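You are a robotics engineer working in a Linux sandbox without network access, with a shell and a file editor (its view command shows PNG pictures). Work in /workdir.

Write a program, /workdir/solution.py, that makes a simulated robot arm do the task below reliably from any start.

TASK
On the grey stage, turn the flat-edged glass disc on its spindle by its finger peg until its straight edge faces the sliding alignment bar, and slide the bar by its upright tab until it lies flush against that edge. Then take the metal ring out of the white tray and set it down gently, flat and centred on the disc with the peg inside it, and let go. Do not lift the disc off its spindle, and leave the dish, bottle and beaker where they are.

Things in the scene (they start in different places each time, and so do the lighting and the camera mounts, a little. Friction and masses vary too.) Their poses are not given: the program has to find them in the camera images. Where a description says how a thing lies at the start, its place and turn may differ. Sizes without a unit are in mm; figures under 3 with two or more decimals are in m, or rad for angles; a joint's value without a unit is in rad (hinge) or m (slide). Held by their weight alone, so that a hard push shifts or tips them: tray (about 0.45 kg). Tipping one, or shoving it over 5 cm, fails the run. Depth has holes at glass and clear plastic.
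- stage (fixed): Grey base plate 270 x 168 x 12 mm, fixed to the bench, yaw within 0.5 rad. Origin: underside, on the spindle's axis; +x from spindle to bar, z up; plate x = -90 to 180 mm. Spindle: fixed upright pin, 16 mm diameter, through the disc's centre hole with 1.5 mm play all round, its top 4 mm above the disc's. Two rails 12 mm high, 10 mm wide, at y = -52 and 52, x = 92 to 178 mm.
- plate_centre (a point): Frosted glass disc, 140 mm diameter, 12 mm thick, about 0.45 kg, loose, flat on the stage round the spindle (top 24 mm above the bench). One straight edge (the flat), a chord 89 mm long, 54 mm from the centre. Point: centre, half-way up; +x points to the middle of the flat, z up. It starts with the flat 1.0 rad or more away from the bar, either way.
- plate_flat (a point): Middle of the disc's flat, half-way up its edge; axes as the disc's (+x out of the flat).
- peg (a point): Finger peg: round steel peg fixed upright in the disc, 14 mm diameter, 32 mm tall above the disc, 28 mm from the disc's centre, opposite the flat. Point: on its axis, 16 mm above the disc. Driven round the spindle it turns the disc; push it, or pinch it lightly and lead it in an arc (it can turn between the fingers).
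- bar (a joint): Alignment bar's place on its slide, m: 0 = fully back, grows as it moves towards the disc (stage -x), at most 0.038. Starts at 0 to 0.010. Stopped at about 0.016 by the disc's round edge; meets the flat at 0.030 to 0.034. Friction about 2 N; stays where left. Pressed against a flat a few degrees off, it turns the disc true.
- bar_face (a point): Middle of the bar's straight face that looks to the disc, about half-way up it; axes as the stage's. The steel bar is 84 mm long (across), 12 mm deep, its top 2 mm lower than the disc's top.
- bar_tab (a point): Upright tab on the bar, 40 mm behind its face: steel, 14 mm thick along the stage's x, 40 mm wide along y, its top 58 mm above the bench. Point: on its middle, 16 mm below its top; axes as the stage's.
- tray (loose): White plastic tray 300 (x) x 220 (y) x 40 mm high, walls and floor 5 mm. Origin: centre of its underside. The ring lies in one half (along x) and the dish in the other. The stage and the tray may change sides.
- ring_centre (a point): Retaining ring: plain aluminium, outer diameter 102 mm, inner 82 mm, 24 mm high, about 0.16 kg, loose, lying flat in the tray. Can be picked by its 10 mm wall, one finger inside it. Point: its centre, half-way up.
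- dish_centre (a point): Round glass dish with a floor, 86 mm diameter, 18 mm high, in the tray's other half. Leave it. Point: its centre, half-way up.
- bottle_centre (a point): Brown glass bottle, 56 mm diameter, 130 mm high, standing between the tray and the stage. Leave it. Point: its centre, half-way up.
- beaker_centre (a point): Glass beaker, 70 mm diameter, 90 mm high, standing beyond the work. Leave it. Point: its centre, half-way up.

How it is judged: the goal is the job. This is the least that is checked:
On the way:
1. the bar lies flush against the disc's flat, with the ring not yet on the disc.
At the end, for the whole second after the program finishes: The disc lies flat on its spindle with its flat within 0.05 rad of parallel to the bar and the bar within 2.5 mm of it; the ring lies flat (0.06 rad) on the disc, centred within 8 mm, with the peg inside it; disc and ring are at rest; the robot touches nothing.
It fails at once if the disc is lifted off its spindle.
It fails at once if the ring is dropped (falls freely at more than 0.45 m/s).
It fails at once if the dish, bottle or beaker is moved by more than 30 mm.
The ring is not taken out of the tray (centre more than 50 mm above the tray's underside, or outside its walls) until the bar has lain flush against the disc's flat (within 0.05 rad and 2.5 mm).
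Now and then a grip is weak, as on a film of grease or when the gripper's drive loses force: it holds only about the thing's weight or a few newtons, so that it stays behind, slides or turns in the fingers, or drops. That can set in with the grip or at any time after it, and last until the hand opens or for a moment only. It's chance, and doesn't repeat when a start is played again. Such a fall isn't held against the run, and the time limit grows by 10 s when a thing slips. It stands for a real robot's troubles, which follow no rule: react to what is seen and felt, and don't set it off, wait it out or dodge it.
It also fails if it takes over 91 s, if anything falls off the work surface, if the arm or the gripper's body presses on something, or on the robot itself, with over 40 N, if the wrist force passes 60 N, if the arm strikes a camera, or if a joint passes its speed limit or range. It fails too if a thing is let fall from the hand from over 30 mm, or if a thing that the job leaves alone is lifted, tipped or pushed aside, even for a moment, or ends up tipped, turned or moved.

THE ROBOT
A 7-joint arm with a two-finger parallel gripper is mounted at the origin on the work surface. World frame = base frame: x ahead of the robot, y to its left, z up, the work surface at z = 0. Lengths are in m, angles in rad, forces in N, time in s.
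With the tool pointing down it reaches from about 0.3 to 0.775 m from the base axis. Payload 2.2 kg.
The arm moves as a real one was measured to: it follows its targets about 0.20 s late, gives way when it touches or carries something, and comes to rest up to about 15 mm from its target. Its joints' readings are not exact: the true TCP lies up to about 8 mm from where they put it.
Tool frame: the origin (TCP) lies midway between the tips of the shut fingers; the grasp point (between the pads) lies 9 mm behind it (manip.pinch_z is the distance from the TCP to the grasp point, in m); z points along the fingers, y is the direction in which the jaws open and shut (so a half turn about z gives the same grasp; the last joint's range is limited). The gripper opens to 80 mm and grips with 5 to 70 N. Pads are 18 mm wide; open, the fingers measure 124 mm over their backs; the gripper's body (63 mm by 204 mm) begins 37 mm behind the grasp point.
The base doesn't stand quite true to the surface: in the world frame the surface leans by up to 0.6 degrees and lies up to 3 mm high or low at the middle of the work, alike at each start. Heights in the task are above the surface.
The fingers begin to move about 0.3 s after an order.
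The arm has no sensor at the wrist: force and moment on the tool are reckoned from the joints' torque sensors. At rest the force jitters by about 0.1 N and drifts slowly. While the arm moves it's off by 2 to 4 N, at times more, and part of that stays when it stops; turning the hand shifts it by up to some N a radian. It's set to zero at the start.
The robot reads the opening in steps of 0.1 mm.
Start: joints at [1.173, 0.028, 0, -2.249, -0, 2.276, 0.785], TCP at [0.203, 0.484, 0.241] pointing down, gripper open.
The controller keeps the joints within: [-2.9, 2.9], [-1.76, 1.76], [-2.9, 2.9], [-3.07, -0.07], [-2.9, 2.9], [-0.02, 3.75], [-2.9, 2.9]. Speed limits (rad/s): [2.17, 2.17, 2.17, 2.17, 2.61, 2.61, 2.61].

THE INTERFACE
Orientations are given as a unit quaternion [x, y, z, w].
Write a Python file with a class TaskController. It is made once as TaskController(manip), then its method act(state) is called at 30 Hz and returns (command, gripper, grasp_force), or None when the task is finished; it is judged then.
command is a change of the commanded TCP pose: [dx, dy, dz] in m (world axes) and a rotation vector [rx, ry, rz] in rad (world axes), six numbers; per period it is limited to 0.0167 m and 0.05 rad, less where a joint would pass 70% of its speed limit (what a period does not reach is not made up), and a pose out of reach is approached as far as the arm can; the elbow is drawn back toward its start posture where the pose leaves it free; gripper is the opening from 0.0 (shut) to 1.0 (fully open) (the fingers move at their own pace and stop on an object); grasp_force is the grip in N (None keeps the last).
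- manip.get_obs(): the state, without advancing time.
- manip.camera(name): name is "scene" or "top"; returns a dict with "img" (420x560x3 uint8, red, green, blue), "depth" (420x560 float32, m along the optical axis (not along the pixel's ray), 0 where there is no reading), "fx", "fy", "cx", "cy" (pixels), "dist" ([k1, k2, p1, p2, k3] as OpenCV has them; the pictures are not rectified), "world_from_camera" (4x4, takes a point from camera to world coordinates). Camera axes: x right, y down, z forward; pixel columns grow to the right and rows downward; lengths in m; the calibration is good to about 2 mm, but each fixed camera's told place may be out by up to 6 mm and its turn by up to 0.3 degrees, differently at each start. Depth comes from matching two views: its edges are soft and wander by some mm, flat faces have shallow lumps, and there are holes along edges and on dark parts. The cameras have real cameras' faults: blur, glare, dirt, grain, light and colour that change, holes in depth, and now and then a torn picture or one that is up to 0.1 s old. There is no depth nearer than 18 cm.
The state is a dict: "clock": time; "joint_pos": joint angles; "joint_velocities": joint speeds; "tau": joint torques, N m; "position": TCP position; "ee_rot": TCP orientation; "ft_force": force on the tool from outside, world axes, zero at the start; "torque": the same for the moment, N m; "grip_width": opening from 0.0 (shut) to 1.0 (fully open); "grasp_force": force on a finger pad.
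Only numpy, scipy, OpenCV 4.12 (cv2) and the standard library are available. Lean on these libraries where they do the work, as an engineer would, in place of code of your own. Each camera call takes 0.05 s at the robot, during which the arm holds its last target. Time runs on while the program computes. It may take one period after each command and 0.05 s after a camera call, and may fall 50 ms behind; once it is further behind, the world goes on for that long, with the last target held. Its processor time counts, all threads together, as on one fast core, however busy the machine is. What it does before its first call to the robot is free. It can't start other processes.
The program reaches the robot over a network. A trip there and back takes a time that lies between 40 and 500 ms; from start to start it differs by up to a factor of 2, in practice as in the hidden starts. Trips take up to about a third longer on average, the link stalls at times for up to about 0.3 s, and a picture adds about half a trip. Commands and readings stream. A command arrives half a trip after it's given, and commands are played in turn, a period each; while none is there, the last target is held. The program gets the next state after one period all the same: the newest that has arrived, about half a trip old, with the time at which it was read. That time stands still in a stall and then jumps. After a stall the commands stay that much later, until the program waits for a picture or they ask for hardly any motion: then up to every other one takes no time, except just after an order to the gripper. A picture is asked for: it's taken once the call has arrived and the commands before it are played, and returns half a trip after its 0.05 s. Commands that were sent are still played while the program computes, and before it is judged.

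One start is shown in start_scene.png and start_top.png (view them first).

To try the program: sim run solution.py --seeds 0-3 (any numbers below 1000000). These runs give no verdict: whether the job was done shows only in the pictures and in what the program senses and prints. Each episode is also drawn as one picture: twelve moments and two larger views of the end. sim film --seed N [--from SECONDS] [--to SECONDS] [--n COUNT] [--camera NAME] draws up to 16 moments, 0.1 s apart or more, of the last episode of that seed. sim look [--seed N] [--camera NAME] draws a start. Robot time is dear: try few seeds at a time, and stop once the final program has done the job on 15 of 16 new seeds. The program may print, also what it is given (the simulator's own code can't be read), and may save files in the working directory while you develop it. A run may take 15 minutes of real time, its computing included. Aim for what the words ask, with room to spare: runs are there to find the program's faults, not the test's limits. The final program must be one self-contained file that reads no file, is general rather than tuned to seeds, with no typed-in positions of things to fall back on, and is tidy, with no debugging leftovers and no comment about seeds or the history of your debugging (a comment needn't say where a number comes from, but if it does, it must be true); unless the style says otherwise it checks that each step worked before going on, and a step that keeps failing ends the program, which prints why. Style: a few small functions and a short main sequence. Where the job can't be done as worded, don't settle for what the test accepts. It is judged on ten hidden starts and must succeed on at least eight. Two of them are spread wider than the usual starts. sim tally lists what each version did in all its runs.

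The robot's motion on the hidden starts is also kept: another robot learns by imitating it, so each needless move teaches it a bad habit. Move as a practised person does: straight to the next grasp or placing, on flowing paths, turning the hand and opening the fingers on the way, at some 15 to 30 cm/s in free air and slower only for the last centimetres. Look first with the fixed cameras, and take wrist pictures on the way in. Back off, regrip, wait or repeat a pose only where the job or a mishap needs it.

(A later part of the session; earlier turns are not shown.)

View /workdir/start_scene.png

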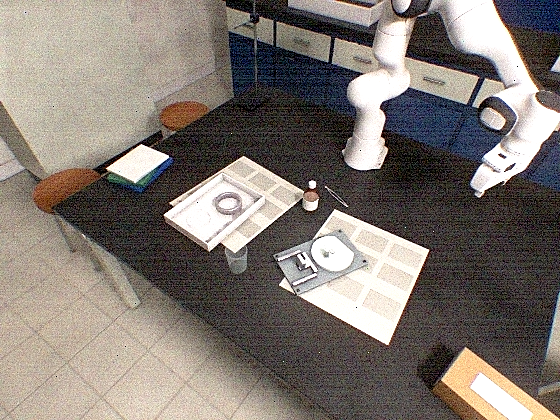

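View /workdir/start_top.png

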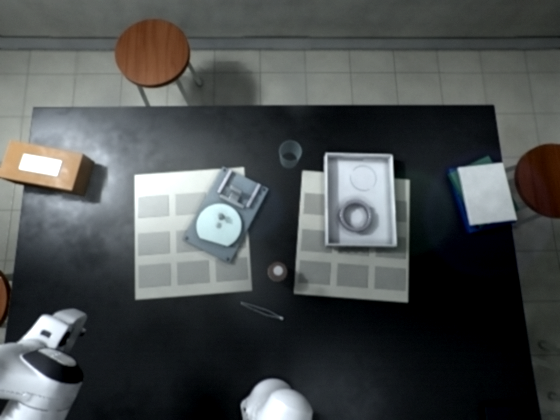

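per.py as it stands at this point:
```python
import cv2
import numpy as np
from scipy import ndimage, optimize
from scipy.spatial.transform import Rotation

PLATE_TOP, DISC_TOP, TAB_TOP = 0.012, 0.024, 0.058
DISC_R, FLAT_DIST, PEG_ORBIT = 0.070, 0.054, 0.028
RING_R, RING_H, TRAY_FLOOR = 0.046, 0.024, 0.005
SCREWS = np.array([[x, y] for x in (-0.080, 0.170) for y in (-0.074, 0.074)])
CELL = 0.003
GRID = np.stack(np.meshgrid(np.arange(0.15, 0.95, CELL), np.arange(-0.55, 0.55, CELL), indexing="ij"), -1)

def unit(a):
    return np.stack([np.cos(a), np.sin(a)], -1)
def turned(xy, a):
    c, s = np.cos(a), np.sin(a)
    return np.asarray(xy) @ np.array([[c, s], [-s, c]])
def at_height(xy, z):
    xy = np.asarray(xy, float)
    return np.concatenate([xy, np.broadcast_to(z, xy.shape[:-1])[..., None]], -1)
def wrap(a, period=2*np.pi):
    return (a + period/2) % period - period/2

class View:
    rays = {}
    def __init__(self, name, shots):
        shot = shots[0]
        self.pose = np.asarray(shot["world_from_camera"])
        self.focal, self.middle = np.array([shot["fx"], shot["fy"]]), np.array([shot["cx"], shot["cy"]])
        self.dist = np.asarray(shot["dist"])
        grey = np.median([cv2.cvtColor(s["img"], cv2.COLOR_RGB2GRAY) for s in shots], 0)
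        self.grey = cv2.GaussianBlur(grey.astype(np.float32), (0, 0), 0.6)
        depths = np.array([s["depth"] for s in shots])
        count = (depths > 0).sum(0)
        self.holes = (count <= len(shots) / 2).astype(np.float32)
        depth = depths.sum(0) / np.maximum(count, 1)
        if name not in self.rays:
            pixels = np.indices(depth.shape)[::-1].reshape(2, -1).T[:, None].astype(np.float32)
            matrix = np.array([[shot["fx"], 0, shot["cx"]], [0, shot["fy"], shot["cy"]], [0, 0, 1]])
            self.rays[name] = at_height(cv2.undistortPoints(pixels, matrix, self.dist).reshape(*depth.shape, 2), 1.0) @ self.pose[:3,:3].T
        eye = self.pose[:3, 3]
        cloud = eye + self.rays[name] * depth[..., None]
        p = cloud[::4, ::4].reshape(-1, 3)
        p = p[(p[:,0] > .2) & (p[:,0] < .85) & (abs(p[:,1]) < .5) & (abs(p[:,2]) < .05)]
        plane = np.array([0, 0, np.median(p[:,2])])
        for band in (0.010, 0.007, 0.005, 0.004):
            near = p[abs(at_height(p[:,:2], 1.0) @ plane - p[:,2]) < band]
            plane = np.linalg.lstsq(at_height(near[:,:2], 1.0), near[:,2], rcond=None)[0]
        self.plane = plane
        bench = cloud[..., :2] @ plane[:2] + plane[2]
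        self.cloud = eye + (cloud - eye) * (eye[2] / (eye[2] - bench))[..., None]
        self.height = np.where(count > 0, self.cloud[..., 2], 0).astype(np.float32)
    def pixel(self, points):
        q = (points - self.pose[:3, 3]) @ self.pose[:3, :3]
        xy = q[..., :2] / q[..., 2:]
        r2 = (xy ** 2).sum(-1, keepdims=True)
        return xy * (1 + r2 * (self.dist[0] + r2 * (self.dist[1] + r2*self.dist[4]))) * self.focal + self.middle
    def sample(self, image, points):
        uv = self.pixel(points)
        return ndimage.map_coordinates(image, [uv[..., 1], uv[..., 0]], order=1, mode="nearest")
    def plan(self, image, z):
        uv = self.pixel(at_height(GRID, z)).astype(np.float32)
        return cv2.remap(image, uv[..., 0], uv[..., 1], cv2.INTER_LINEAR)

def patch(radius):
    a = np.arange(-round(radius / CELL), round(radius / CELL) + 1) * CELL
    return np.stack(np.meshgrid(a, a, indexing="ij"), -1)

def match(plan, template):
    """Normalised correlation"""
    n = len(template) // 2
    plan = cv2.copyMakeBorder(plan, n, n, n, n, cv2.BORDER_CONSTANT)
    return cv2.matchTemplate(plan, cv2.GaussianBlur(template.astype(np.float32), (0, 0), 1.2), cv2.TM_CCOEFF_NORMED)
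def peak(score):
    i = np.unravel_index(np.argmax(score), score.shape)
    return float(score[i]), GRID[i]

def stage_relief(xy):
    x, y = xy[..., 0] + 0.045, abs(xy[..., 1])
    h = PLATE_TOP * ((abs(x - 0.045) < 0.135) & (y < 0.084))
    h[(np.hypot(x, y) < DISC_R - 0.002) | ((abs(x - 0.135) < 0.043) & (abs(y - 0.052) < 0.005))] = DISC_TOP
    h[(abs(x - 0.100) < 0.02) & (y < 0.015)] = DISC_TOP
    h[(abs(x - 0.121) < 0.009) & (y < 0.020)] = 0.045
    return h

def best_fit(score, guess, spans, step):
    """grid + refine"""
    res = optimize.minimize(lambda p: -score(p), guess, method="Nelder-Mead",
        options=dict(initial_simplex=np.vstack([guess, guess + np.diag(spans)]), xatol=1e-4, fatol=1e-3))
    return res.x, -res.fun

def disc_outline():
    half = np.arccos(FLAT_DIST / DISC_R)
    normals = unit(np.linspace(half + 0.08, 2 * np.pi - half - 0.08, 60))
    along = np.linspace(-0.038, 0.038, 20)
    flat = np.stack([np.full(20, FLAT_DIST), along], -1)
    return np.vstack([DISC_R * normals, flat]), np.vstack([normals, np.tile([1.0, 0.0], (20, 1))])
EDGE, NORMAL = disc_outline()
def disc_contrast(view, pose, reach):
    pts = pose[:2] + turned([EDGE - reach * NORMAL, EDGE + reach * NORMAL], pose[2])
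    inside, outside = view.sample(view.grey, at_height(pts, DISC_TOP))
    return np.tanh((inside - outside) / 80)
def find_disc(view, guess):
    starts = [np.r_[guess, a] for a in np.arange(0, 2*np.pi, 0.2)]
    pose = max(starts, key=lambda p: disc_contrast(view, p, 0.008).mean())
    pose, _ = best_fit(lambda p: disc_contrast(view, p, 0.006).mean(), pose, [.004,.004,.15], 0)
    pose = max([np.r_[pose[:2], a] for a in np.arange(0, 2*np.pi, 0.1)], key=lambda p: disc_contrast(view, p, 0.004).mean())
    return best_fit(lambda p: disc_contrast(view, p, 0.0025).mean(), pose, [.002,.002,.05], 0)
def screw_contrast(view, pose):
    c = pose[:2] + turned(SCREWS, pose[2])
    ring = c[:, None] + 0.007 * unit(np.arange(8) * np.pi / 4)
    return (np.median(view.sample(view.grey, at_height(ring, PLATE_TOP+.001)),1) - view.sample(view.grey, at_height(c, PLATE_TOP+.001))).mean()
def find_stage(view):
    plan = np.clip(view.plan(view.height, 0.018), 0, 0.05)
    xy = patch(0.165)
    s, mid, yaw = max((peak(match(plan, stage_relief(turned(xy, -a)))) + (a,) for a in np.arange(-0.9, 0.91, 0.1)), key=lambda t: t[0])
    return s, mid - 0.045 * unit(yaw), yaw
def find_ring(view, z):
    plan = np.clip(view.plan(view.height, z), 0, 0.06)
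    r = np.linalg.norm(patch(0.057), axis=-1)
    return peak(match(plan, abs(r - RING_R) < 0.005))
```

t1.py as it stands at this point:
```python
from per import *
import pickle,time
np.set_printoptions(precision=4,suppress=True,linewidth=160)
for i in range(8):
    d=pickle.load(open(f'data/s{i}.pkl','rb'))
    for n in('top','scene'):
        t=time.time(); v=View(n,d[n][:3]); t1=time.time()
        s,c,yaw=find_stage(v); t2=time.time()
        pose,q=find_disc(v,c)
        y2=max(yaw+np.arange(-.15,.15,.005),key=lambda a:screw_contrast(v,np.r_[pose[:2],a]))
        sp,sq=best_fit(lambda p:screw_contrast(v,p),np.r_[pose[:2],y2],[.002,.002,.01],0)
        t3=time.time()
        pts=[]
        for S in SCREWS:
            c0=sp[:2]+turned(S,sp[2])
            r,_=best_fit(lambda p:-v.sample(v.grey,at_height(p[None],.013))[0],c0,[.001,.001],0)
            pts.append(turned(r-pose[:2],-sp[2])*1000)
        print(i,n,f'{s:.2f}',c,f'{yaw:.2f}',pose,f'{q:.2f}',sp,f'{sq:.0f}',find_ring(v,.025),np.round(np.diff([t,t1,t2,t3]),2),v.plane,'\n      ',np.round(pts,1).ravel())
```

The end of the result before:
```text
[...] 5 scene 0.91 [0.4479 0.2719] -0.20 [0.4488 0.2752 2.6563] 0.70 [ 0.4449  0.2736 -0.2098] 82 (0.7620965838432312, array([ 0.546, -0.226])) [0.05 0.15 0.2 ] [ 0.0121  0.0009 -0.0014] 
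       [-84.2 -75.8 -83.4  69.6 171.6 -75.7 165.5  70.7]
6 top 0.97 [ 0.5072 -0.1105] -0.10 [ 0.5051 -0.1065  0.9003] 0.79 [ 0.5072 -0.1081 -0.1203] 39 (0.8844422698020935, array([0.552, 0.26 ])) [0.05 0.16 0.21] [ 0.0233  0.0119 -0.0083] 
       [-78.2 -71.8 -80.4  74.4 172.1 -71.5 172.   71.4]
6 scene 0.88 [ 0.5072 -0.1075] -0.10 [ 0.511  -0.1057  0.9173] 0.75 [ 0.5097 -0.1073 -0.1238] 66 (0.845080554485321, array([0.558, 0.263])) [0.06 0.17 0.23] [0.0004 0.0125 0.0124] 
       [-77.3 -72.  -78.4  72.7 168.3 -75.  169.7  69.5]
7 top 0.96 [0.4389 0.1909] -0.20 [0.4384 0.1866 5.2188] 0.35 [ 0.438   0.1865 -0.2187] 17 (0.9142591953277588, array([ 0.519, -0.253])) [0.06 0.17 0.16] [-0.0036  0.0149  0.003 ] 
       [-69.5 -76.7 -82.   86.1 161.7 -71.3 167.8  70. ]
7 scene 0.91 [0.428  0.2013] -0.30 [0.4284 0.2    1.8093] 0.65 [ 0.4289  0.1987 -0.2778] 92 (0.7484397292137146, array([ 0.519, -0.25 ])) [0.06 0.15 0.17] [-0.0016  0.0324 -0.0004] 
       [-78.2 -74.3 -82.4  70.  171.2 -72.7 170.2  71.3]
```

```bash
cd /workdir; python3 - <<'E'
s=open('per.py').read()
s=s.replace('(-0.074, 0.074)','(-0.072, 0.072)')
s=s[:s.index('def best_fit')]+'''
def search(score, guess, spans, counts=5, rounds=5):
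    """Maximise a vectorised score on a grid round the guess, then on ever finer ones."""
    spans, counts = np.array(spans, float), np.broadcast_to(counts, len(spans))
    for _ in range(rounds):
        axes = [np.linspace(-s, s, n) for s, n in zip(spans, counts)]
        trials = guess + np.stack(np.meshgrid(*axes), -1).reshape(-1, len(spans))
        scores = score(trials)
        guess = trials[np.argmax(scores)]
        spans, counts = 2 * spans / (counts - 1), np.full(len(spans), 5)
    return guess, float(scores.max())

def placed(poses, xy, z):
    """World points of the local points xy for each (x, y, yaw) in poses."""
    local = xy[..., 0] + 1j * xy[..., 1]
    poses = np.reshape(poses, (-1,) + (1,) * local.ndim + (3,))
    world = poses[..., 0] + 1j * poses[..., 1] + local * np.exp(1j * poses[..., 2])
    return at_height(np.stack([world.real, world.imag], -1), z)

def disc_outline():
    half = np.arccos(FLAT_DIST / DISC_R)
    normals = unit(np.linspace(half + 0.08, 2 * np.pi - half - 0.08, 36))
    flat = np.stack([np.full(14, FLAT_DIST), np.linspace(-0.038, 0.038, 14)], -1)
    return np.vstack([DISC_R * normals, flat]), np.vstack([normals, np.tile([1.0, 0.0], (14, 1))])
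EDGE, NORMAL = disc_outline()
def disc_contrast(view, poses, reach):
    grey = view.sample(view.grey, placed(poses, np.array([EDGE - reach * NORMAL, EDGE + reach * NORMAL]), DISC_TOP))
    return np.tanh((grey[:, 0] - grey[:, 1]) / 80).mean(-1)
def find_disc(view, guess):
    pose, _ = search(lambda p: disc_contrast(view, p, 0.005), np.r_[guess, 0], [.012, .012, np.pi], [7, 7, 37], 1)
    return search(lambda p: disc_contrast(view, p, 0.003), pose, [.005, .005, .2], 7)
def screw_contrast(view, poses):
    halo = np.vstack([[0, 0], 0.007 * unit(np.arange(8) * np.pi / 4)])
    grey = view.sample(view.grey, placed(poses, SCREWS[:, None] + halo, PLATE_TOP + 0.001))
    return (np.median(grey[..., 1:], -1) - grey[..., 0]).mean(-1)
'''+s[s.index('def find_stage'):]
open('per.py','w').write(s)
E
cat > t1.py <<'E'
from per import *
import pickle,time
np.set_printoptions(precision=4,suppress=True,linewidth=160)
for i in range(8):
    d=pickle.load(open(f'data/s{i}.pkl','rb'))
    for n in('top','scene'):
      for sl in (slice(0,2),slice(2,4)):
        t=time.time(); v=View(n,d[n][sl]); t1=time.time()
        s,c,yaw=find_stage(v); t2=time.time()
        pose,q=find_disc(v,c)
        sp,sq=search(lambda p:screw_contrast(v,p),np.r_[pose[:2],yaw],[.004,.004,.15],[5,5,25])
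        t3=time.time()
        print(i,n[:3],f'{s:.2f}',c,f'{yaw:.2f}',pose,f'{q:.2f}',(sp-pose)[:2]*1e3,f'{sp[2]:.3f} {sq:.0f}',*find_ring(v,.025),np.round(np.diff([t,t1,t2,t3]),2))
E
python3 t1.py
```

```text
0 top 0.94 [ 0.4675 -0.2254] -0.50 [ 0.4626 -0.2227 -2.1027] 0.74 [ 0.75  -1.375] -0.490 48 0.7753615379333496 [0.585 0.203] [0.21 0.16 0.1 ]
0 top 0.94 [ 0.4675 -0.2254] -0.50 [ 0.4626 -0.2227 -2.1027] 0.74 [ 0.75  -1.375] -0.490 48 0.8736599087715149 [0.582 0.2  ] [0.1  0.17 0.09]
0 sce 0.92 [ 0.4495 -0.2254] -0.50 [ 0.4496 -0.225  -2.1111] 0.66 [-2.125 -3.25 ] -0.482 75 0.8596816658973694 [0.567 0.197] [0.11 0.16 0.1 ]
0 sce 0.92 [ 0.4495 -0.2254] -0.50 [ 0.4495 -0.2249 -2.1069] 0.69 [-1.   -2.25] -0.485 74 0.8512017726898193 [0.57  0.197] [0.06 0.16 0.11]
1 top 0.86 [0.5005 0.1094] 0.50 [0.4952 0.1104 2.855 ] 0.80 [-1.625  1.875] 0.455 28 0.8946275115013123 [ 0.618 -0.151] [0.08 0.21 0.1 ]
1 top 0.87 [0.5005 0.1094] 0.50 [0.4952 0.1104 2.855 ] 0.80 [-1.5    1.875] 0.455 28 0.8711552619934082 [ 0.618 -0.151] [0.06 0.17 0.1 ]
1 sce 0.80 [0.5166 0.1105] 0.40 [0.505  0.1038 2.8717] 0.79 [-4.   -1.25] 0.460 69 0.7736157178878784 [ 0.633 -0.154] [0.06 0.16 0.11]
1 sce 0.80 [0.5166 0.1105] 0.40 [0.505  0.1038 2.8717] 0.80 [-4.125  0.125] 0.453 67 0.7876515984535217 [ 0.633 -0.154] [0.05 0.17 0.1 ]
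2 top 0.95 [ 0.4686 -0.2205] -0.40 [ 0.4623 -0.2147  2.4351] 0.81 [ 1.5 -1. ] -0.409 42 0.8710930943489075 [0.687 0.197] [0.06 0.17 0.1 ]
2 top 0.96 [ 0.4686 -0.2205] -0.40 [ 0.4622 -0.2146  2.4351] 0.81 [ 1.625 -1.   ] -0.408 45 0.8277595639228821 [0.687 0.2  ] [0.04 0.16 0.1 ]
2 sce 0.88 [ 0.4585 -0.1984] -0.50 [ 0.4604 -0.2039  2.4226] 0.75 [-3.   -3.75] -0.407 73 0.8657068014144897 [0.678 0.203] [0.06 0.17 0.1 ]
2 sce 0.89 [ 0.4615 -0.1984] -0.50 [ 0.4605 -0.2039  2.4226] 0.75 [-2.875 -3.875] -0.406 73 0.8727362751960754 [0.678 0.203] [0.04 0.15 0.11]
3 top 0.94 [0.5342 0.1535] 0.10 [0.5276 0.1558 2.9296] 0.58 [1.75 0.  ] 0.084 47 0.8875268697738647 [ 0.462 -0.295] [0.07 0.17 0.12]
3 top 0.94 [0.5342 0.1535] 0.10 [0.5275 0.1558 2.9296] 0.58 [2. 0.] 0.084 47 0.8867186903953552 [ 0.462 -0.295] [0.07 0.15 0.1 ]
3 sce 0.90 [0.5282 0.1565] 0.10 [0.5277 0.1595 2.8921] 0.75 [-1.125 -1.875] 0.079 81 0.7130789756774902 [ 0.465 -0.289] [0.06 0.16 0.1 ]
3 sce 0.90 [0.5282 0.1565] 0.10 [0.5277 0.1595 2.8921] 0.74 [-1.125 -1.875] 0.079 82 0.6748605966567993 [ 0.465 -0.289] [0.05 0.16 0.11]
4 top 0.94 [ 0.5166 -0.2835] -0.40 [ 0.5138 -0.2757  2.4226] 0.78 [ 0.5   -1.625] -0.424 45 0.8821929693222046 [0.654 0.116] [0.06 0.15 0.09]
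4 top 0.94 [ 0.5166 -0.2835] -0.40 [ 0.5136 -0.2755  2.4268] 0.77 [ 0.625 -1.75 ] -0.424 46 0.8629517555236816 [0.654 0.116] [0.05 0.16 0.11]
4 sce 0.89 [ 0.5106 -0.2835] -0.40 [ 0.5165 -0.2785  2.4476] 0.59 [-2.5  -2.75] -0.420 97 0.8740553259849548 [0.654 0.119] [0.05 0.18 0.1 ]
4 sce 0.88 [ 0.5106 -0.2805] -0.40 [ 0.5165 -0.2786  2.4476] 0.59 [-2.625 -2.75 ] -0.420 98 0.9220434427261353 [ 0.765 -0.367] [0.07 0.2  0.11]
5 top 0.94 [0.4539 0.2779] -0.20 [0.4516 0.2781 2.6555] 0.61 [ 0.625 -0.625] -0.220 39 0.8865666389465332 [ 0.543 -0.22 ] [0.07 0.15 0.1 ]
5 top 0.92 [0.4539 0.2779] -0.20 [0.4516 0.2781 2.6555] 0.61 [1. 0.] -0.224 39 0.8786433935165405 [ 0.543 -0.22 ] [0.05 0.17 0.1 ]
5 sce 0.90 [0.4479 0.2719] -0.20 [0.4488 0.2754 2.6513] 0.76 [-3.   -2.75] -0.209 77 0.7445394992828369 [ 0.546 -0.226] [0.06 0.17 0.1 ]
5 sce 0.91 [0.4479 0.2719] -0.20 [0.4489 0.2754 2.6555] 0.75 [-3.125 -2.75 ] -0.209 75 0.7910358309745789 [ 0.546 -0.226] [0.05 0.16 0.09]
6 top 0.96 [ 0.5072 -0.1105] -0.10 [ 0.5053 -0.1066  0.9227] 0.83 [ 1.5  -0.25] -0.123 41 0.8747386932373047 [0.552 0.26 ] [0.06 0.18 0.1 ]
6 top 0.96 [ 0.5072 -0.1105] -0.10 [ 0.5053 -0.1066  0.9227] 0.84 [ 1.625 -0.25 ] -0.123 39 0.875123918056488 [0.552 0.26 ] [0.05 0.17 0.11]
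6 sce 0.88 [ 0.5072 -0.1075] -0.10 [ 0.5106 -0.1059  0.9143] 0.80 [-0.25  -1.875] -0.119 60 0.8436590433120728 [0.558 0.263] [0.07 0.16 0.1 ]
6 sce 0.89 [ 0.5072 -0.1075] -0.10 [ 0.5109 -0.1059  0.906 ] 0.81 [-1.    -2.125] -0.119 63 0.8608126044273376 [0.558 0.263] [0.06 0.17 0.09]
7 top 0.95 [0.4389 0.1909] -0.20 [0.434  0.197  1.8287] 0.56 [ 0.375 -1.75 ] -0.266 51 0.9016147255897522 [ 0.519 -0.253] [0.06 0.17 0.11]
7 top 0.95 [0.437  0.1953] -0.30 [0.4339 0.197  1.8287] 0.57 [ 0.375 -2.125] -0.268 51 0.912282407283783 [ 0.522 -0.253] [0.06 0.15 0.11]
7 sce 0.91 [0.425  0.2013] -0.30 [0.4284 0.2    1.7953] 0.69 [ 0.375 -1.25 ] -0.274 94 0.7295711040496826 [ 0.519 -0.253] [0.06 0.18 0.1 ]
7 sce 0.91 [0.428  0.2013] -0.30 [0.4284 0.2    1.7953] 0.70 [ 0.25  -1.375] -0.273 93 0.7487518191337585 [ 0.519 -0.25 ] [0.05 0.16 0.11]
```

```bash
cd /workdir; cat per.py > exp1.py; cat >> exp1.py <<'E'
import pickle
def down(yaw): # jaws along yaw
    y=np.r_[unit(yaw),0]; z=np.array([0,0,-1.]); return Rotation.from_matrix(np.stack([np.cross(y,z),y,z],1))
class TaskController:
    def __init__(s,m): s.m=m; s.g=s.run(); s.log=[]; s.pics=[]; s.grip=1.; s.force=10; s.tag=''
    def act(s,st):
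        s.st=st
        r=next(s.g,None)
        if r is None: pickle.dump((s.log,s.pics),open('data/exp1.pkl','wb')); return None
        s.log.append(dict(st,cmd=s.p.copy(),yaw=s.yaw,tag=s.tag,g=s.grip)); return r,s.grip,s.force
    def move(s,p,yaw,T,lin=False):
        p0,y0=s.p.copy(),s.yaw; n=int(T*30)
        for i in range(1,n+1):
            u=i/n; u=u if lin else u*u*(3-2*u)
            q=p0+(np.array(p)-p0)*u; y=y0+(yaw-y0)*u
            c=np.r_[q-s.p,0,0,y-s.yaw]; s.p,s.yaw=q,y; yield c
    def wait(s,T): yield from s.move(s.p,s.yaw,T)
    def pic(s): s.pics.append((s.tag,s.st,{n:s.m.camera(n) for n in('top','scene')}))
    def run(s):
        s.p=s.st['position'].copy(); y=Rotation.from_quat(s.st['ee_rot']).as_matrix()[:,1]; s.yaw=np.arctan2(y[1],y[0]); print(s.yaw)
        v=View('top',[s.m.camera('top')]); _,c,yaw=find_stage(v); d,_=find_disc(v,c); print(d,yaw)
        peg=d[:2]-PEG_ORBIT*unit(d[2]); jy=s.yaw+wrap(d[2]+np.pi/2-s.yaw,np.pi); s.grip=.6
        s.tag='go'; yield from s.move([*peg,.16],jy,2.5); yield from s.wait(1.2); s.pic()
        s.tag='down'; yield from s.move([*peg,.08],jy,.8); yield from s.wait(1); s.pic()
        s.tag='steps'
        for dd in ([.003,0,0],[.003,0,0],[.003,0,0],[-.003,0,0],[-.003,0,0],[-.003,0,0],[0,.003,0],[0,.003,0],[0,-.003,0],[0,-.003,0]):
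            yield from s.move(s.p+dd,jy,.1); yield from s.wait(.6)
        s.tag='touch'; f0=s.st['ft_force'][2]
        while s.st['ft_force'][2]-f0<10 and s.p[2]>-.02: yield from s.move(s.p-[0,0,.001],jy,.034)
        yield from s.wait(.8); s.pic()
        s.tag='up'; yield from s.move([*peg,s.st['position'][2]+.012],jy,.5); yield from s.wait(.8)
        s.tag='close'; s.grip=0; s.force=8; yield from s.wait(1.5); s.pic()
        s.tag='arc'; a=wrap(yaw-d[2]); n=int(abs(a)/.7*30)
        for i in range(1,n+1):
            b=a*i/n; yield from s.move([*(d[:2]-PEG_ORBIT*unit(d[2]+b)),s.p[2]],jy+b,.034)
        yield from s.wait(1); s.pic()
        s.tag='open'; s.grip=.6; yield from s.wait(1); yield from s.move(s.p+[0,0,.05],s.yaw,.6); yield from s.wait(.6); s.pic()
E
sim run exp1.py --seeds 6; cat > pl.py <<'E'
import pickle,sys,numpy as np
from scipy.spatial.transform import Rotation as R
np.set_printoptions(precision=1,suppress=True,linewidth=200,floatmode='fixed')
log,pics=pickle.load(open(sys.argv[1],'rb')); step=int(sys.argv[2])
for i,l in list(enumerate(log))[::step]:
    if len(sys.argv)>3 and l['tag'] not in sys.argv[3:]: continue
    M=R.from_quat(l['ee_rot']).as_matrix(); ye=(np.arctan2(M[1,1],M[0,1])-l['yaw']+np.pi)%(2*np.pi)-np.pi
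    print(i,f"{l['clock']:.2f}",l['tag'],l['position']*1e3,'e',(l['position']-l['cmd'])*1e3,'r',np.r_[M[:2,2],ye]*57.3,'F',l['ft_force'],'T',l['torque']*10,f"w{l['grip_width']*80:.1f} {l['grasp_force']:.1f}")
E
python3 pl.py data/exp1.pkl 5
```

```text
seed 6: ran (26.95 s, 0.06 s of it while the program computed)
  peaks (forces smoothed over 0.04 s; joint_speed as a share of its limit): {'wrist_N': 11.19, 'joint_speed': 0.32}
  printed:
    -0.3977989228822789
    [ 0.50520398 -0.10667416  0.91849796] -0.1000000000000002
seed 6 drawn, picture: /workdir/pics/film_9_6.png
1 run
0 0.00 go [203.3 483.8 240.7] e [-0.2  0.3  0.0] r [-0.0 -0.1  0.0] F [0.0 0.0 0.0] T [0.0 0.0 0.0] w80.0 0.0
5 0.35 go [203.3 483.8 240.7] e [-5.2 11.1  1.5] r [-0.0 -0.1  0.3] F [ 0.0 -0.0 -0.0] T [-0.0 -0.1  0.0] w80.0 0.0
10 0.52 go [203.5 483.2 240.1] e [-16.4  35.0   4.1] r [-0.1 -0.1  0.8] F [-0.4  0.2  0.5] T [-0.1  0.2 -0.2] w80.0 0.0
15 0.69 go [209.1 473.5 234.7] e [-27.6  61.4   3.5] r [-0.4 -0.8  0.8] F [-1.2  1.3  1.7] T [-1.1  0.2 -0.9] w72.3 0.0
20 0.86 go [224.1 449.8 228.7] e [-33.7  83.1   3.5] r [-0.7 -1.3  1.0] F [-1.7  1.4  1.8] T [-0.9  0.9 -2.0] w56.2 0.0
25 0.95 go [235.3 430.9 225.8] e [-47.0 116.9   7.5] r [-0.9 -1.4  1.6] F [-2.0  1.1 -0.3] T [ 1.4  2.6 -2.9] w49.5 0.0
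30 1.18 go [265.6 372.5 219.6] e [-43.5 116.1   8.9] r [-1.2 -1.3  1.3] F [-0.5 -1.7  2.1] T [-5.5 -0.4 -3.3] w48.1 0.0
35 1.35 go [267.9 357.0 220.2] e [-69.3 161.1  17.5] r [-1.2 -0.9  2.4] F [-1.8  1.7  2.0] T [-0.2  1.1 -1.6] w48.1 0.0
40 1.52 go [279.1 330.4 215.5] e [-86.6 195.7  20.8] r [-1.0 -1.2  3.5] F [-3.7  2.2  1.6] T [ 0.9  3.7 -3.6] w48.1 0.0
45 1.69 go [313.0 269.0 206.8] e [-80.4 193.9  19.9] r [-1.1 -1.4  3.3] F [ 0.1 -0.4 -1.4] T [ 1.6 -0.1 -0.2] w48.1 0.0
50 1.85 go [342.3 205.9 200.2] e [-77.1 186.7  20.7] r [-1.2 -1.2  3.0] F [-1.6  0.0  0.2] T [ 0.2  2.0 -3.0] w48.1 0.0
55 2.02 go [367.7 142.8 194.1] e [-75.0 173.6  21.2] r [-1.1 -0.7  2.7] F [ 0.3  0.2 -0.6] T [ 0.2 -0.5 -0.1] w48.1 0.0
60 2.19 go [389.6  80.9 189.4] e [-72.5 153.7  22.0] r [-0.7  0.4  2.3] F [-1.9  0.5 -0.5] T [ 1.0  2.7 -3.1] w48.1 0.0
65 2.35 go [407.9  27.2 184.2] e [-69.0 131.8  20.9] r [-0.2  0.5  2.1] F [-1.2 -0.0 -0.3] T [ 0.2  1.7 -1.7] w48.1 0.0
70 2.51 go [427.1 -19.9 179.7] e [-58.8 103.9  19.0] r [0.0 0.7 1.6] F [ 1.2 -1.3 -0.1] T [-1.3 -1.6  1.6] w48.1 0.0
75 2.68 go [447.6 -63.7 174.7] e [-40.6  65.2  14.7] r [0.1 0.7 0.7] F [1.1 1.1 0.9] T [-0.2 -2.0  2.2] w48.1 0.0
80 2.85 go [464.0 -97.7 169.4] e [-24.2  31.2   9.4] r [ 0.1  0.4 -0.1] F [ 0.8 -1.5 -0.0] T [-2.3 -1.2  0.8] w48.1 0.0
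85 3.02 go [ 475.5 -120.6  164.5] e [-12.7   8.3   4.5] r [ 0.1 -0.2 -0.5] F [ 1.3 -0.7  0.6] T [-2.2 -2.1  1.7] w48.1 0.0
90 3.19 go [ 481.5 -128.8  160.5] e [-6.7  0.1  0.5] r [-0.1 -0.6 -0.6] F [ 1.2 -0.9  0.8] T [-3.0 -2.1  1.5] w48.1 0.0
95 3.36 go [ 483.4 -127.6  159.0] e [-4.8  1.3 -1.0] r [-0.2 -0.5 -0.4] F [ 1.7 -1.5  0.4] T [-3.3 -2.7  2.2] w48.1 0.0
100 3.52 go [ 484.1 -126.7  158.7] e [-4.1  2.2 -1.3] r [-0.2 -0.4 -0.3] F [ 1.7 -1.7  0.5] T [-3.4 -2.8  2.3] w48.1 0.0
105 3.69 go [ 484.3 -126.7  158.4] e [-3.9  2.2 -1.6] r [-0.2 -0.2 -0.4] F [ 1.5 -1.9  0.3] T [-3.5 -2.5  2.0] w48.1 0.0
110 3.85 go [ 484.5 -126.6  158.0] e [-3.7  2.3 -2.0] r [-0.1 -0.0 -0.4] F [ 1.4 -1.9 -0.0] T [-3.4 -2.1  1.8] w48.1 0.0
115 4.58 down [ 485.2 -126.0  157.2] e [-3.0  2.9  6.2] r [-0.1  0.5 -0.5] F [ 1.6 -1.9 -0.1] T [-3.1 -2.4  2.0] w48.1 0.0
120 4.75 down [ 485.3 -125.6  157.0] e [-2.9  3.3 27.1] r [-0.1  0.5 -0.5] F [ 1.3 -2.1  0.1] T [-3.2 -2.0  1.5] w48.1 0.0
125 4.92 down [ 485.3 -125.8  151.4] e [-2.9  3.1 46.0] r [-0.2  0.4 -0.4] F [ 1.2 -1.4  0.6] T [-2.4 -1.7  1.4] w48.1 0.0
130 5.09 down [ 485.9 -127.1  133.2] e [-2.3  1.8 47.3] r [-0.4 -0.2 -0.4] F [-0.1 -1.2  0.6] T [-2.3 -0.1 -0.7] w48.1 0.0
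135 5.25 down [ 485.4 -126.9  109.0] e [-2.8  2.0 29.0] r [-0.7 -0.4 -0.4] F [-0.3 -1.3  0.8] T [-4.0 -0.3 -1.0] w48.1 0.0
140 5.42 down [ 483.4 -126.7   86.4] e [-4.8  2.2  6.4] r [-1.0 -0.5 -0.4] F [-0.6  0.3  1.2] T [-3.0 -0.0 -1.0] w48.1 0.0
145 5.59 down [ 482.2 -126.9   78.2] e [-6.0  2.0 -1.8] r [-1.1 -0.5 -0.4] F [-0.7 -1.2  1.8] T [-5.9  0.0 -1.6] w48.1 0.0
150 5.76 down [ 483.1 -127.0   78.2] e [-5.1  1.9 -1.8] r [-1.0 -0.3 -0.5] F [-0.8 -0.6  2.2] T [-4.8  0.0 -1.5] w48.1 0.0
155 5.92 down [ 483.9 -126.9   78.4] e [-4.3  2.0 -1.6] r [-0.9 -0.1 -0.5] F [-0.6 -0.9  1.7] T [-4.4  0.2 -1.5] w48.1 0.0
160 6.07 down [ 484.1 -126.6   78.3] e [-4.1  2.3 -1.7] r [-0.8  0.0 -0.6] F [-0.7 -0.5  1.4] T [-3.4  0.3 -1.3] w48.1 0.0
165 6.26 steps [ 484.2 -126.3   78.0] e [-4.8  2.6 -2.0] r [-0.7  0.2 -0.6] F [-0.4 -0.4  1.6] T [-3.8 -0.2 -0.9] w48.1 0.0
170 6.78 steps [ 484.5 -126.0   77.8] e [-6.8  2.9 -2.2] r [-0.7  0.5 -0.7] F [-0.7 -0.6  1.1] T [-3.3  0.5 -1.3] w48.1 0.0
175 6.94 steps [ 486.0 -125.7   78.6] e [-5.2  3.2 -1.4] r [-0.5  0.5 -0.6] F [-0.5 -0.2  0.9] T [-2.2  0.4 -1.1] w48.1 0.0
180 7.10 steps [ 487.2 -125.7   79.2] e [-4.0  3.2 -0.8] r [-0.4  0.5 -0.4] F [-1.2 -0.3  0.8] T [-2.2  1.3 -2.2] w48.1 0.0
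185 7.28 steps [ 487.2 -126.0   79.1] e [-4.0  2.9 -0.9] r [-0.4  0.5 -0.3] F [-1.1 -0.3  1.0] T [-2.7  1.3 -1.9] w48.1 0.0
190 7.43 steps [ 487.1 -126.3   79.0] e [-7.1  2.7 -1.0] r [-0.4  0.5 -0.1] F [-0.9 -0.2  1.2] T [-2.7  0.8 -1.6] w48.1 0.0
195 7.61 steps [ 488.0 -126.3   79.4] e [-6.2  2.6 -0.6] r [-0.3  0.5  0.0] F [-0.9 -0.4  1.2] T [-3.0  0.8 -1.6] w48.1 0.0
200 7.78 steps [ 489.6 -126.3   80.3] e [-4.6  2.6  0.3] r [-0.2  0.5  0.2] F [-0.4 -0.0  1.1] T [-2.2  0.2 -0.8] w48.1 0.0
205 7.94 steps [ 489.8 -126.4   80.4] e [-4.4  2.5  0.4] r [-0.2  0.5  0.3] F [-0.5  0.2  1.3] T [-2.2  0.3 -0.9] w48.1 0.0
210 8.08 steps [ 489.7 -126.5   80.3] e [-7.5  2.4  0.3] r [-0.2  0.5  0.4] F [-0.6  0.2  1.3] T [-2.3  0.4 -1.0] w48.1 0.0
215 8.28 steps [ 490.2 -126.6   80.5] e [-7.0  2.4  0.5] r [-0.2  0.5  0.4] F [-0.8  0.3  1.1] T [-2.1  0.6 -0.9] w48.1 0.0
220 8.43 steps [ 492.2 -126.4   81.1] e [-5.0  2.5  1.1] r [-0.0  0.5  0.4] F [-0.7  0.6  1.1] T [-1.3  0.6 -1.1] w48.1 0.0
225 8.60 steps [ 492.8 -126.4   80.9] e [-4.4  2.5  0.9] r [0.0 0.5 0.4] F [-0.9  0.6  1.2] T [-1.6  0.8 -1.3] w48.1 0.0
230 8.78 steps [ 492.7 -126.5   80.7] e [-1.5  2.4  0.7] r [-0.0  0.5  0.4] F [-0.9  0.7  1.3] T [-1.4  0.7 -1.1] w48.1 0.0
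235 8.94 steps [ 492.7 -126.6   80.7] e [-1.5  2.3  0.7] r [-0.0  0.5  0.4] F [-0.8  0.8  1.3] T [-1.3  0.7 -1.1] w48.1 0.0
240 9.11 steps [ 492.5 -127.1   80.7] e [-1.7  1.8  0.7] r [-0.0  0.5  0.4] F [-0.5  1.0  1.0] T [-0.8  0.2 -0.4] w48.1 0.0
245 9.27 steps [ 492.5 -127.4   80.6] e [-1.8  1.5  0.6] r [-0.0  0.5  0.4] F [-0.5  0.6  1.0] T [-1.2  0.3 -0.5] w48.1 0.0
250 9.44 steps [ 492.4 -127.3   80.6] e [0.5 1.6 0.6] r [-0.0  0.5  0.4] F [-0.3  0.5  1.0] T [-1.4  0.1 -0.4] w48.1 0.0
255 9.60 steps [ 492.4 -127.3   80.5] e [1.2 1.7 0.5] r [-0.1  0.5  0.4] F [-0.2  0.4  1.1] T [-1.6 -0.0 -0.3] w48.1 0.0
260 9.78 steps [ 492.3 -127.7   80.5] e [1.1 1.2 0.5] r [-0.1  0.5  0.4] F [-0.2  0.5  1.0] T [-1.4 -0.1 -0.2] w48.1 0.0
265 9.94 steps [ 492.2 -128.1   80.5] e [1.0 0.8 0.5] r [-0.1  0.5  0.4] F [-0.3  0.7  0.8] T [-0.8  0.1 -0.2] w48.1 0.0
270 10.11 steps [ 492.2 -128.1   80.4] e [1.7 0.8 0.4] r [-0.1  0.5  0.4] F [-0.3  0.8  0.9] T [-0.7  0.1 -0.2] w48.1 0.0
275 10.28 steps [ 492.2 -128.0   80.4] e [4.0 0.9 0.4] r [-0.1  0.5  0.4] F [-0.2  0.7  1.0] T [-1.0 -0.1 -0.1] w48.1 0.0
280 10.44 steps [ 491.3 -128.1   79.9] e [ 3.1  0.8 -0.1] r [-0.2  0.5  0.4] F [-0.4  0.5  1.2] T [-1.7 -0.0 -0.5] w48.1 0.0
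285 10.59 steps [ 490.1 -128.4   79.2] e [ 1.9  0.6 -0.8] r [-0.3  0.5  0.4] F [-0.2  0.4  1.5] T [-2.3 -0.5  0.1] w48.1 0.0
290 10.78 steps [ 490.0 -128.4   79.1] e [ 1.7  0.5 -0.9] r [-0.3  0.5  0.4] F [-0.3  0.5  1.6] T [-2.4 -0.3 -0.3] w48.1 0.0
295 10.94 steps [ 490.0 -128.3   79.1] e [ 1.8 -2.4 -0.9] r [-0.3  0.5  0.4] F [-0.4  0.5  1.6] T [-2.5 -0.2 -0.6] w48.1 0.0
300 11.10 steps [ 490.0 -128.2   79.1] e [ 1.8 -2.3 -0.9] r [-0.3  0.5  0.4] F [-0.5  0.3  1.6] T [-2.7  0.0 -0.7] w48.1 0.0
305 11.28 steps [ 490.1 -126.3   78.8] e [ 1.9 -0.3 -1.2] r [-0.3  0.5  0.4] F [-0.0 -0.1  1.8] T [-3.8 -1.0  0.0] w48.1 0.0
310 11.44 steps [ 490.2 -125.2   78.7] e [ 2.0  0.8 -1.3] r [-0.4  0.5  0.4] F [-0.2 -0.5  1.8] T [-4.3 -0.6 -0.5] w48.1 0.0
315 11.61 steps [ 490.2 -125.2   78.7] e [ 2.0 -2.2 -1.3] r [-0.4  0.5  0.4] F [-0.1 -0.4  1.8] T [-4.1 -0.6 -0.4] w48.1 0.0
320 11.78 steps [ 490.1 -125.3   78.7] e [ 1.9 -2.4 -1.3] r [-0.4  0.5  0.4] F [-0.0 -0.5  1.9] T [-4.4 -0.8 -0.3] w48.1 0.0
325 11.93 steps [ 490.2 -123.9   78.5] e [ 2.0 -1.0 -1.5] r [-0.4  0.5  0.4] F [-0.1 -0.7  1.7] T [-4.3 -0.5 -0.4] w48.1 0.0
330 12.10 steps [ 490.2 -122.4   78.3] e [ 2.0  0.5 -1.7] r [-0.4  0.6  0.4] F [-0.7 -0.6  1.6] T [-4.2  0.3 -1.5] w48.1 0.0
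335 12.22 steps [ 490.3 -122.3   78.3] e [ 2.1  3.6 -1.7] r [-0.4  0.6  0.4] F [-0.7 -0.8  1.5] T [-4.2  0.5 -1.5] w48.1 0.0
340 12.42 steps [ 490.2 -122.3   78.3] e [ 2.0  3.6 -1.7] r [-0.5  0.6  0.4] F [-0.8 -0.8  1.6] T [-4.6  0.5 -1.6] w48.1 0.0
345 12.60 steps [ 490.1 -122.8   78.3] e [ 1.9  3.1 -1.7] r [-0.5  0.5  0.4] F [-0.4 -0.7  1.6] T [-4.2 -0.1 -1.0] w48.1 0.0
350 12.78 steps [ 489.6 -124.9   78.3] e [ 1.4  1.0 -1.7] r [-0.5  0.5  0.2] F [-0.1 -0.8  0.8] T [-2.8 -0.3 -0.5] w48.1 0.0
355 12.94 steps [ 489.5 -125.4   78.2] e [ 1.3  2.8 -1.8] r [-0.5  0.5  0.2] F [-0.2 -0.3  0.6] T [-1.8 -0.2 -0.4] w48.1 0.0
360 13.09 steps [ 489.5 -125.1   78.2] e [ 1.3  3.8 -1.8] r [-0.5  0.5  0.2] F [-0.2 -0.4  0.3] T [-1.5  0.0 -0.6] w48.1 0.0
365 13.28 steps [ 489.2 -126.4   78.2] e [ 1.0  2.5 -1.8] r [-0.5  0.5  0.1] F [ 0.1 -0.7  0.4] T [-2.1 -0.5 -0.0] w48.1 0.0
370 13.43 steps [ 488.8 -127.9   78.2] e [ 0.6  1.0 -1.8] r [-0.5  0.5 -0.0] F [ 0.2 -0.6 -0.0] T [-1.2 -0.4  0.2] w48.1 0.0
375 13.61 touch [ 488.8 -127.9   78.2] e [ 0.6  1.0 -0.8] r [-0.5  0.5 -0.0] F [ 0.2 -0.7  0.1] T [-1.5 -0.4  0.0] w48.1 0.0
380 13.78 touch [ 488.9 -127.7   78.2] e [0.7 1.3 4.2] r [-0.5  0.5  0.0] F [ 0.2 -1.0  0.1] T [-2.0 -0.5  0.0] w48.1 0.0
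385 13.94 touch [ 488.8 -127.6   78.1] e [0.6 1.3 9.1] r [-0.5  0.5  0.0] F [ 0.1 -1.1  0.2] T [-2.1 -0.5 -0.2] w48.1 0.0
390 14.10 touch [ 488.4 -127.6   75.8] e [ 0.2  1.3 11.8] r [-0.5  0.5  0.0] F [ 0.1 -0.9  0.6] T [-2.4 -0.5 -0.1] w48.1 0.0
395 14.27 touch [ 487.8 -127.6   71.0] e [-0.4  1.4 12.0] r [-0.6  0.5  0.0] F [ 0.2 -1.0  0.3] T [-2.2 -0.5 -0.0] w48.1 0.0
400 14.44 touch [ 487.1 -127.4   65.2] e [-1.1  1.5 11.2] r [-0.6  0.5  0.0] F [0.2 0.0 0.9] T [-2.1 -1.0  0.5] w48.1 0.0
405 14.59 touch [ 486.5 -127.3   60.5] e [-1.7  1.6 11.5] r [-0.6  0.5  0.0] F [-0.4 -0.3  1.3] T [-3.1  0.0 -0.9] w48.1 0.0
410 14.59 touch [ 486.5 -127.3   60.5] e [-1.7  1.6 16.5] r [-0.6  0.5  0.0] F [-0.4 -0.3  1.3] T [-3.1  0.0 -0.9] w48.1 0.0
415 14.94 touch [ 485.3 -127.0   52.1] e [-2.9  1.9 13.1] r [-0.7  0.5  0.1] F [ 0.0 -0.3  2.3] T [-5.1 -1.1  0.0] w48.1 0.0
420 15.11 touch [ 485.3 -127.0   50.7] e [-2.9  1.9 16.7] r [-0.6  0.4  0.1] F [ 0.2 -0.4  2.4] T [-4.9 -1.4  0.1] w48.1 0.0
425 15.27 touch [ 484.9 -127.0   47.2] e [-3.3  2.0 18.2] r [-0.6  0.4  0.1] F [ 0.5 -0.6  2.3] T [-5.2 -1.7  0.5] w48.1 0.0
430 15.43 touch [ 484.0 -126.8   42.0] e [-4.3  2.1 18.0] r [-0.6  0.4  0.1] F [ 1.4 -0.1  2.4] T [-4.7 -3.3  2.5] w48.1 0.0
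435 15.60 touch [ 483.0 -126.6   36.8] e [-5.2  2.3 17.8] r [-0.6  0.4  0.1] F [ 0.7 -0.5  1.8] T [-4.5 -2.1  1.1] w48.1 0.0
440 15.76 touch [ 482.4 -126.5   32.1] e [-5.8  2.5 18.1] r [-0.6  0.4  0.1] F [0.8 0.9 1.6] T [-1.6 -2.2  1.9] w48.1 0.0
445 15.94 touch [ 483.2 -126.7   29.1] e [-5.0  2.2 17.1] r [-0.4  0.3  0.1] F [-0.7  1.1  7.0] T [-0.7  0.4  2.5] w47.9 3.4
450 16.11 touch [ 484.1 -126.9   28.9] e [-4.1  2.0 16.9] r [-0.2  0.2  0.1] F [-1.0  1.0  8.1] T [-0.9  0.7  1.9] w47.9 3.6
455 16.27 touch [ 485.0 -127.1   28.7] e [-3.2  1.8 16.7] r [0.1 0.2 0.1] F [-1.8  0.9 11.0] T [-1.7  1.8  1.4] w47.9 5.0
460 16.42 touch [ 485.4 -127.3   28.6] e [-2.9  1.7 16.6] r [0.2 0.1 0.1] F [-2.6  1.0 11.4] T [-1.7  3.0  0.9] w47.9 5.2
465 16.59 touch [ 485.4 -127.3   28.6] e [-2.9  1.7 16.6] r [0.2 0.1 0.2] F [-2.6  1.0 11.4] T [-1.6  3.2  0.9] w47.9 5.2
470 17.05 up [ 485.3 -127.3   28.6] e [-2.9  1.7 11.6] r [0.2 0.1 0.2] F [-2.7  1.0 11.6] T [-1.7  3.3  1.0] w47.9 5.3
475 17.29 up [ 485.3 -127.3   28.6] e [-2.9  1.7 -1.9] r [0.2 0.1 0.2] F [-2.8  1.1 11.5] T [-1.6  3.3  0.9] w47.9 5.3
480 17.45 up [ 485.4 -127.3   28.7] e [ -2.8   1.7 -11.6] r [0.2 0.1 0.2] F [-2.6  1.0 11.1] T [-1.5  3.0  1.0] w47.9 5.1
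485 17.61 up [ 485.8 -127.2   28.9] e [ -2.4   1.7 -11.8] r [0.2 0.1 0.2] F [-0.9  0.5  3.8] T [-0.6  1.3  0.9] w47.9 1.7
490 17.79 up [ 487.0 -127.5   29.8] e [ -1.2   1.4 -10.8] r [0.4 0.1 0.2] F [ 0.5 -0.2  0.0] T [-1.0 -0.7  0.6] w48.1 0.0
495 17.96 up [ 488.4 -128.0   32.8] e [ 0.2  1.0 -7.9] r [0.5 0.1 0.2] F [ 0.7  0.0 -0.5] T [ 0.9 -0.7  1.2] w48.1 0.0
500 18.12 up [ 488.8 -128.1   34.2] e [ 0.6  0.8 -6.5] r [0.6 0.1 0.2] F [ 0.4 -0.1 -0.9] T [ 1.2 -0.2  0.6] w48.1 0.0
505 18.27 up [ 488.8 -128.1   34.2] e [ 0.5  0.8 -6.4] r [0.5 0.1 0.2] F [ 0.3 -0.0 -0.9] T [ 0.9 -0.1  0.5] w48.1 0.0
510 18.45 close [ 488.7 -128.1   34.2] e [ 0.5  0.8 -6.4] r [0.5 0.1 0.2] F [ 0.3 -0.1 -0.7] T [ 1.0 -0.0  0.5] w48.1 0.0
515 18.62 close [ 488.7 -128.1   34.2] e [ 0.5  0.8 -6.4] r [0.5 0.1 0.2] F [ 0.3 -0.0 -0.7] T [ 0.9 -0.0  0.4] w48.1 0.0
520 18.79 close [ 488.7 -128.1   34.2] e [ 0.5  0.8 -6.4] r [0.5 0.1 0.2] F [ 0.3 -0.1 -0.7] T [ 0.9 -0.1  0.5] w44.0 0.0
525 18.96 close [ 488.8 -128.1   34.2] e [ 0.6  0.8 -6.4] r [0.5 0.1 0.2] F [ 0.1 -0.0 -1.0] T [1.0 0.2 0.2] w28.3 0.1
530 19.12 close [ 488.8 -129.0   34.4] e [ 0.5 -0.1 -6.2] r [0.6 0.1 0.1] F [ 0.9  0.3 -0.5] T [ 1.1 -1.3  0.9] w13.6 8.0
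535 19.29 close [ 488.7 -129.1   34.4] e [ 0.5 -0.2 -6.2] r [0.6 0.1 0.1] F [ 1.0  0.1 -1.0] T [ 0.2 -1.6  1.2] w13.6 8.0
540 19.46 close [ 488.7 -129.1   34.4] e [ 0.5 -0.2 -6.2] r [0.6 0.1 0.1] F [ 1.1  0.1 -1.0] T [ 0.2 -1.7  1.2] w13.6 8.0
545 19.62 close [ 488.7 -129.1   34.4] e [ 0.5 -0.2 -6.2] r [0.6 0.1 0.1] F [ 1.1  0.0 -1.0] T [ 0.1 -1.6  1.3] w13.6 8.0
550 19.77 close [ 488.7 -129.1   34.4] e [ 0.5 -0.2 -6.2] r [0.6 0.1 0.1] F [ 1.0  0.0 -0.9] T [ 0.0 -1.7  1.3] w13.6 8.0
555 20.15 arc [ 488.7 -129.1   34.4] e [ 3.0 -2.3 -6.2] r [0.6 0.1 6.9] F [ 1.0  0.1 -0.9] T [ 0.1 -1.7  1.3] w13.6 8.0
560 20.48 arc [ 488.7 -129.1   34.4] e [ 5.3 -4.8 -6.2] r [ 0.6  0.1 13.7] F [ 0.9  0.1 -0.8] T [ 0.0 -1.4  1.5] w13.6 8.0
565 20.64 arc [ 488.6 -128.9   34.4] e [ 7.1 -7.3 -6.2] r [ 0.5  0.1 17.2] F [ 0.2 -0.7  0.8] T [-1.0 -0.3  1.7] w13.6 8.0
570 20.81 arc [ 488.0 -127.8   34.4] e [ 8.1 -9.1 -6.2] r [ 0.4 -0.0 18.4] F [-0.8 -0.2  1.7] T [1.4 2.1 3.7] w13.6 8.0
575 20.98 arc [ 485.5 -125.0   34.4] e [ 6.8 -9.3 -6.2] r [ 0.2 -0.1 18.7] F [-1.0 -1.5  0.9] T [-1.1  1.7  2.3] w13.6 8.0
580 21.15 arc [ 483.5 -121.3   34.4] e [ 5.7 -8.8 -6.2] r [-0.0 -0.1 18.5] F [ 0.5 -2.9  0.3] T [-2.1 -1.0  5.4] w13.6 8.0
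585 21.31 arc [ 482.1 -117.8   34.4] e [ 4.8 -8.7 -6.2] r [-0.1 -0.0 18.9] F [ 1.3 -3.1  1.5] T [-4.6 -1.6  7.3] w13.6 8.0
590 21.48 arc [ 480.9 -114.0   34.5] e [ 3.7 -8.1 -6.2] r [-0.2 -0.0 18.5] F [-0.2 -3.0  2.0] T [-4.9  0.9  5.4] w13.6 8.0
595 21.64 arc [ 480.3 -110.5   34.5] e [ 2.9 -6.6 -6.2] r [-0.3 -0.0 16.2] F [ 1.9 -3.0  1.8] T [-4.7 -2.4  9.2] w13.6 8.0
600 21.82 arc [ 480.0 -106.7   34.5] e [ 2.7 -2.8 -6.2] r [-0.3 -0.0  9.1] F [ 1.0 -3.3  1.6] T [-4.2 -1.1  8.8] w13.6 8.0
605 21.98 arc [ 480.2 -103.5   34.5] e [ 2.9  0.4 -6.1] r [-0.3 -0.0  3.7] F [ 1.8 -4.2 -0.7] T [-5.0 -3.7  8.9] w13.6 8.0
610 22.15 arc [ 480.3 -102.9   34.5] e [ 2.9  1.0 -6.1] r [-0.3 -0.1  1.8] F [ 0.5 -2.1  1.3] T [-1.0 -0.8  7.9] w13.6 8.0
615 22.32 arc [ 480.2 -102.8   34.5] e [ 2.9  1.1 -6.1] r [-0.3 -0.1  1.4] F [ 0.8 -2.0  0.6] T [-1.1 -1.3  7.7] w13.6 8.0
620 22.48 arc [ 480.3 -102.7   34.5] e [ 2.9  1.2 -6.1] r [-0.3 -0.1  1.2] F [ 0.4 -2.7  0.9] T [-2.3 -0.8  7.7] w13.6 8.0
625 23.10 open [ 480.3 -102.3   34.5] e [ 3.0  1.6 -6.1] r [-0.3  0.2  0.7] F [ 0.2 -3.0  0.5] T [-3.2 -0.9  7.1] w13.6 8.0
630 23.27 open [ 480.3 -102.2   34.5] e [ 3.0  1.7 -6.1] r [-0.3  0.2  0.6] F [ 0.1 -3.2  0.6] T [-3.8 -0.6  7.2] w13.6 8.0
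635 23.44 open [ 480.3 -102.2   34.5] e [ 3.0  1.7 -6.1] r [-0.3  0.2  0.6] F [ 0.0 -3.3  0.6] T [-3.8 -0.5  7.2] w13.6 8.0
640 23.60 open [ 480.1 -103.3   34.5] e [ 2.7  0.6 -6.2] r [-0.3  0.2  0.5] F [ 0.8 -3.9  0.1] T [-5.8 -1.5  5.9] w24.4 0.0
645 23.77 open [ 479.8 -104.4   34.3] e [ 2.4 -0.5 -6.3] r [-0.3  0.2  0.4] F [ 0.8 -4.0  0.1] T [-5.9 -1.5  6.0] w41.6 0.0
650 23.94 open [ 479.7 -104.3   34.2] e [ 2.4 -0.5 -6.4] r [-0.4  0.2  0.4] F [ 0.9 -4.0 -0.2] T [-5.6 -2.0  6.2] w47.8 0.0
655 24.11 open [ 479.7 -104.1   34.1] e [ 2.3 -0.2 -8.3] r [-0.4  0.2  0.4] F [ 1.1 -4.1 -0.0] T [-6.0 -2.0  6.6] w48.1 0.0
660 24.27 open [ 479.7 -104.0   34.0] e [  2.3  -0.1 -23.4] r [-0.4  0.2  0.4] F [ 1.0 -4.2 -0.1] T [-6.1 -2.1  6.8] w48.1 0.0
665 24.43 open [ 481.0 -104.5   36.3] e [  3.6  -0.6 -41.4] r [-0.2  0.1  0.4] F [ 0.6 -5.1 -0.8] T [-7.3 -1.6  7.5] w48.1 0.0
670 24.61 open [ 484.2 -104.7   48.8] e [  6.9  -0.8 -41.4] r [0.1 0.0 0.5] F [ 1.8 -4.9 -1.7] T [-5.8 -4.5  8.6] w48.1 0.0
675 24.77 open [ 486.5 -104.2   67.9] e [  9.2  -0.3 -22.8] r [0.3 0.1 0.5] F [ 0.5 -5.1 -0.4] T [-6.6 -2.0  7.1] w48.1 0.0
680 24.93 open [ 486.4 -104.2   82.9] e [ 9.1 -0.3 -7.8] r [0.5 0.2 0.4] F [ 1.9 -5.3  1.4] T [-8.7 -2.0  8.7] w48.1 0.0
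685 25.10 open [ 484.0 -104.4   86.5] e [ 6.7 -0.5 -4.1] r [0.5 0.2 0.4] F [ 2.1 -5.2  1.4] T [-9.3 -1.7  9.2] w48.1 0.0
```

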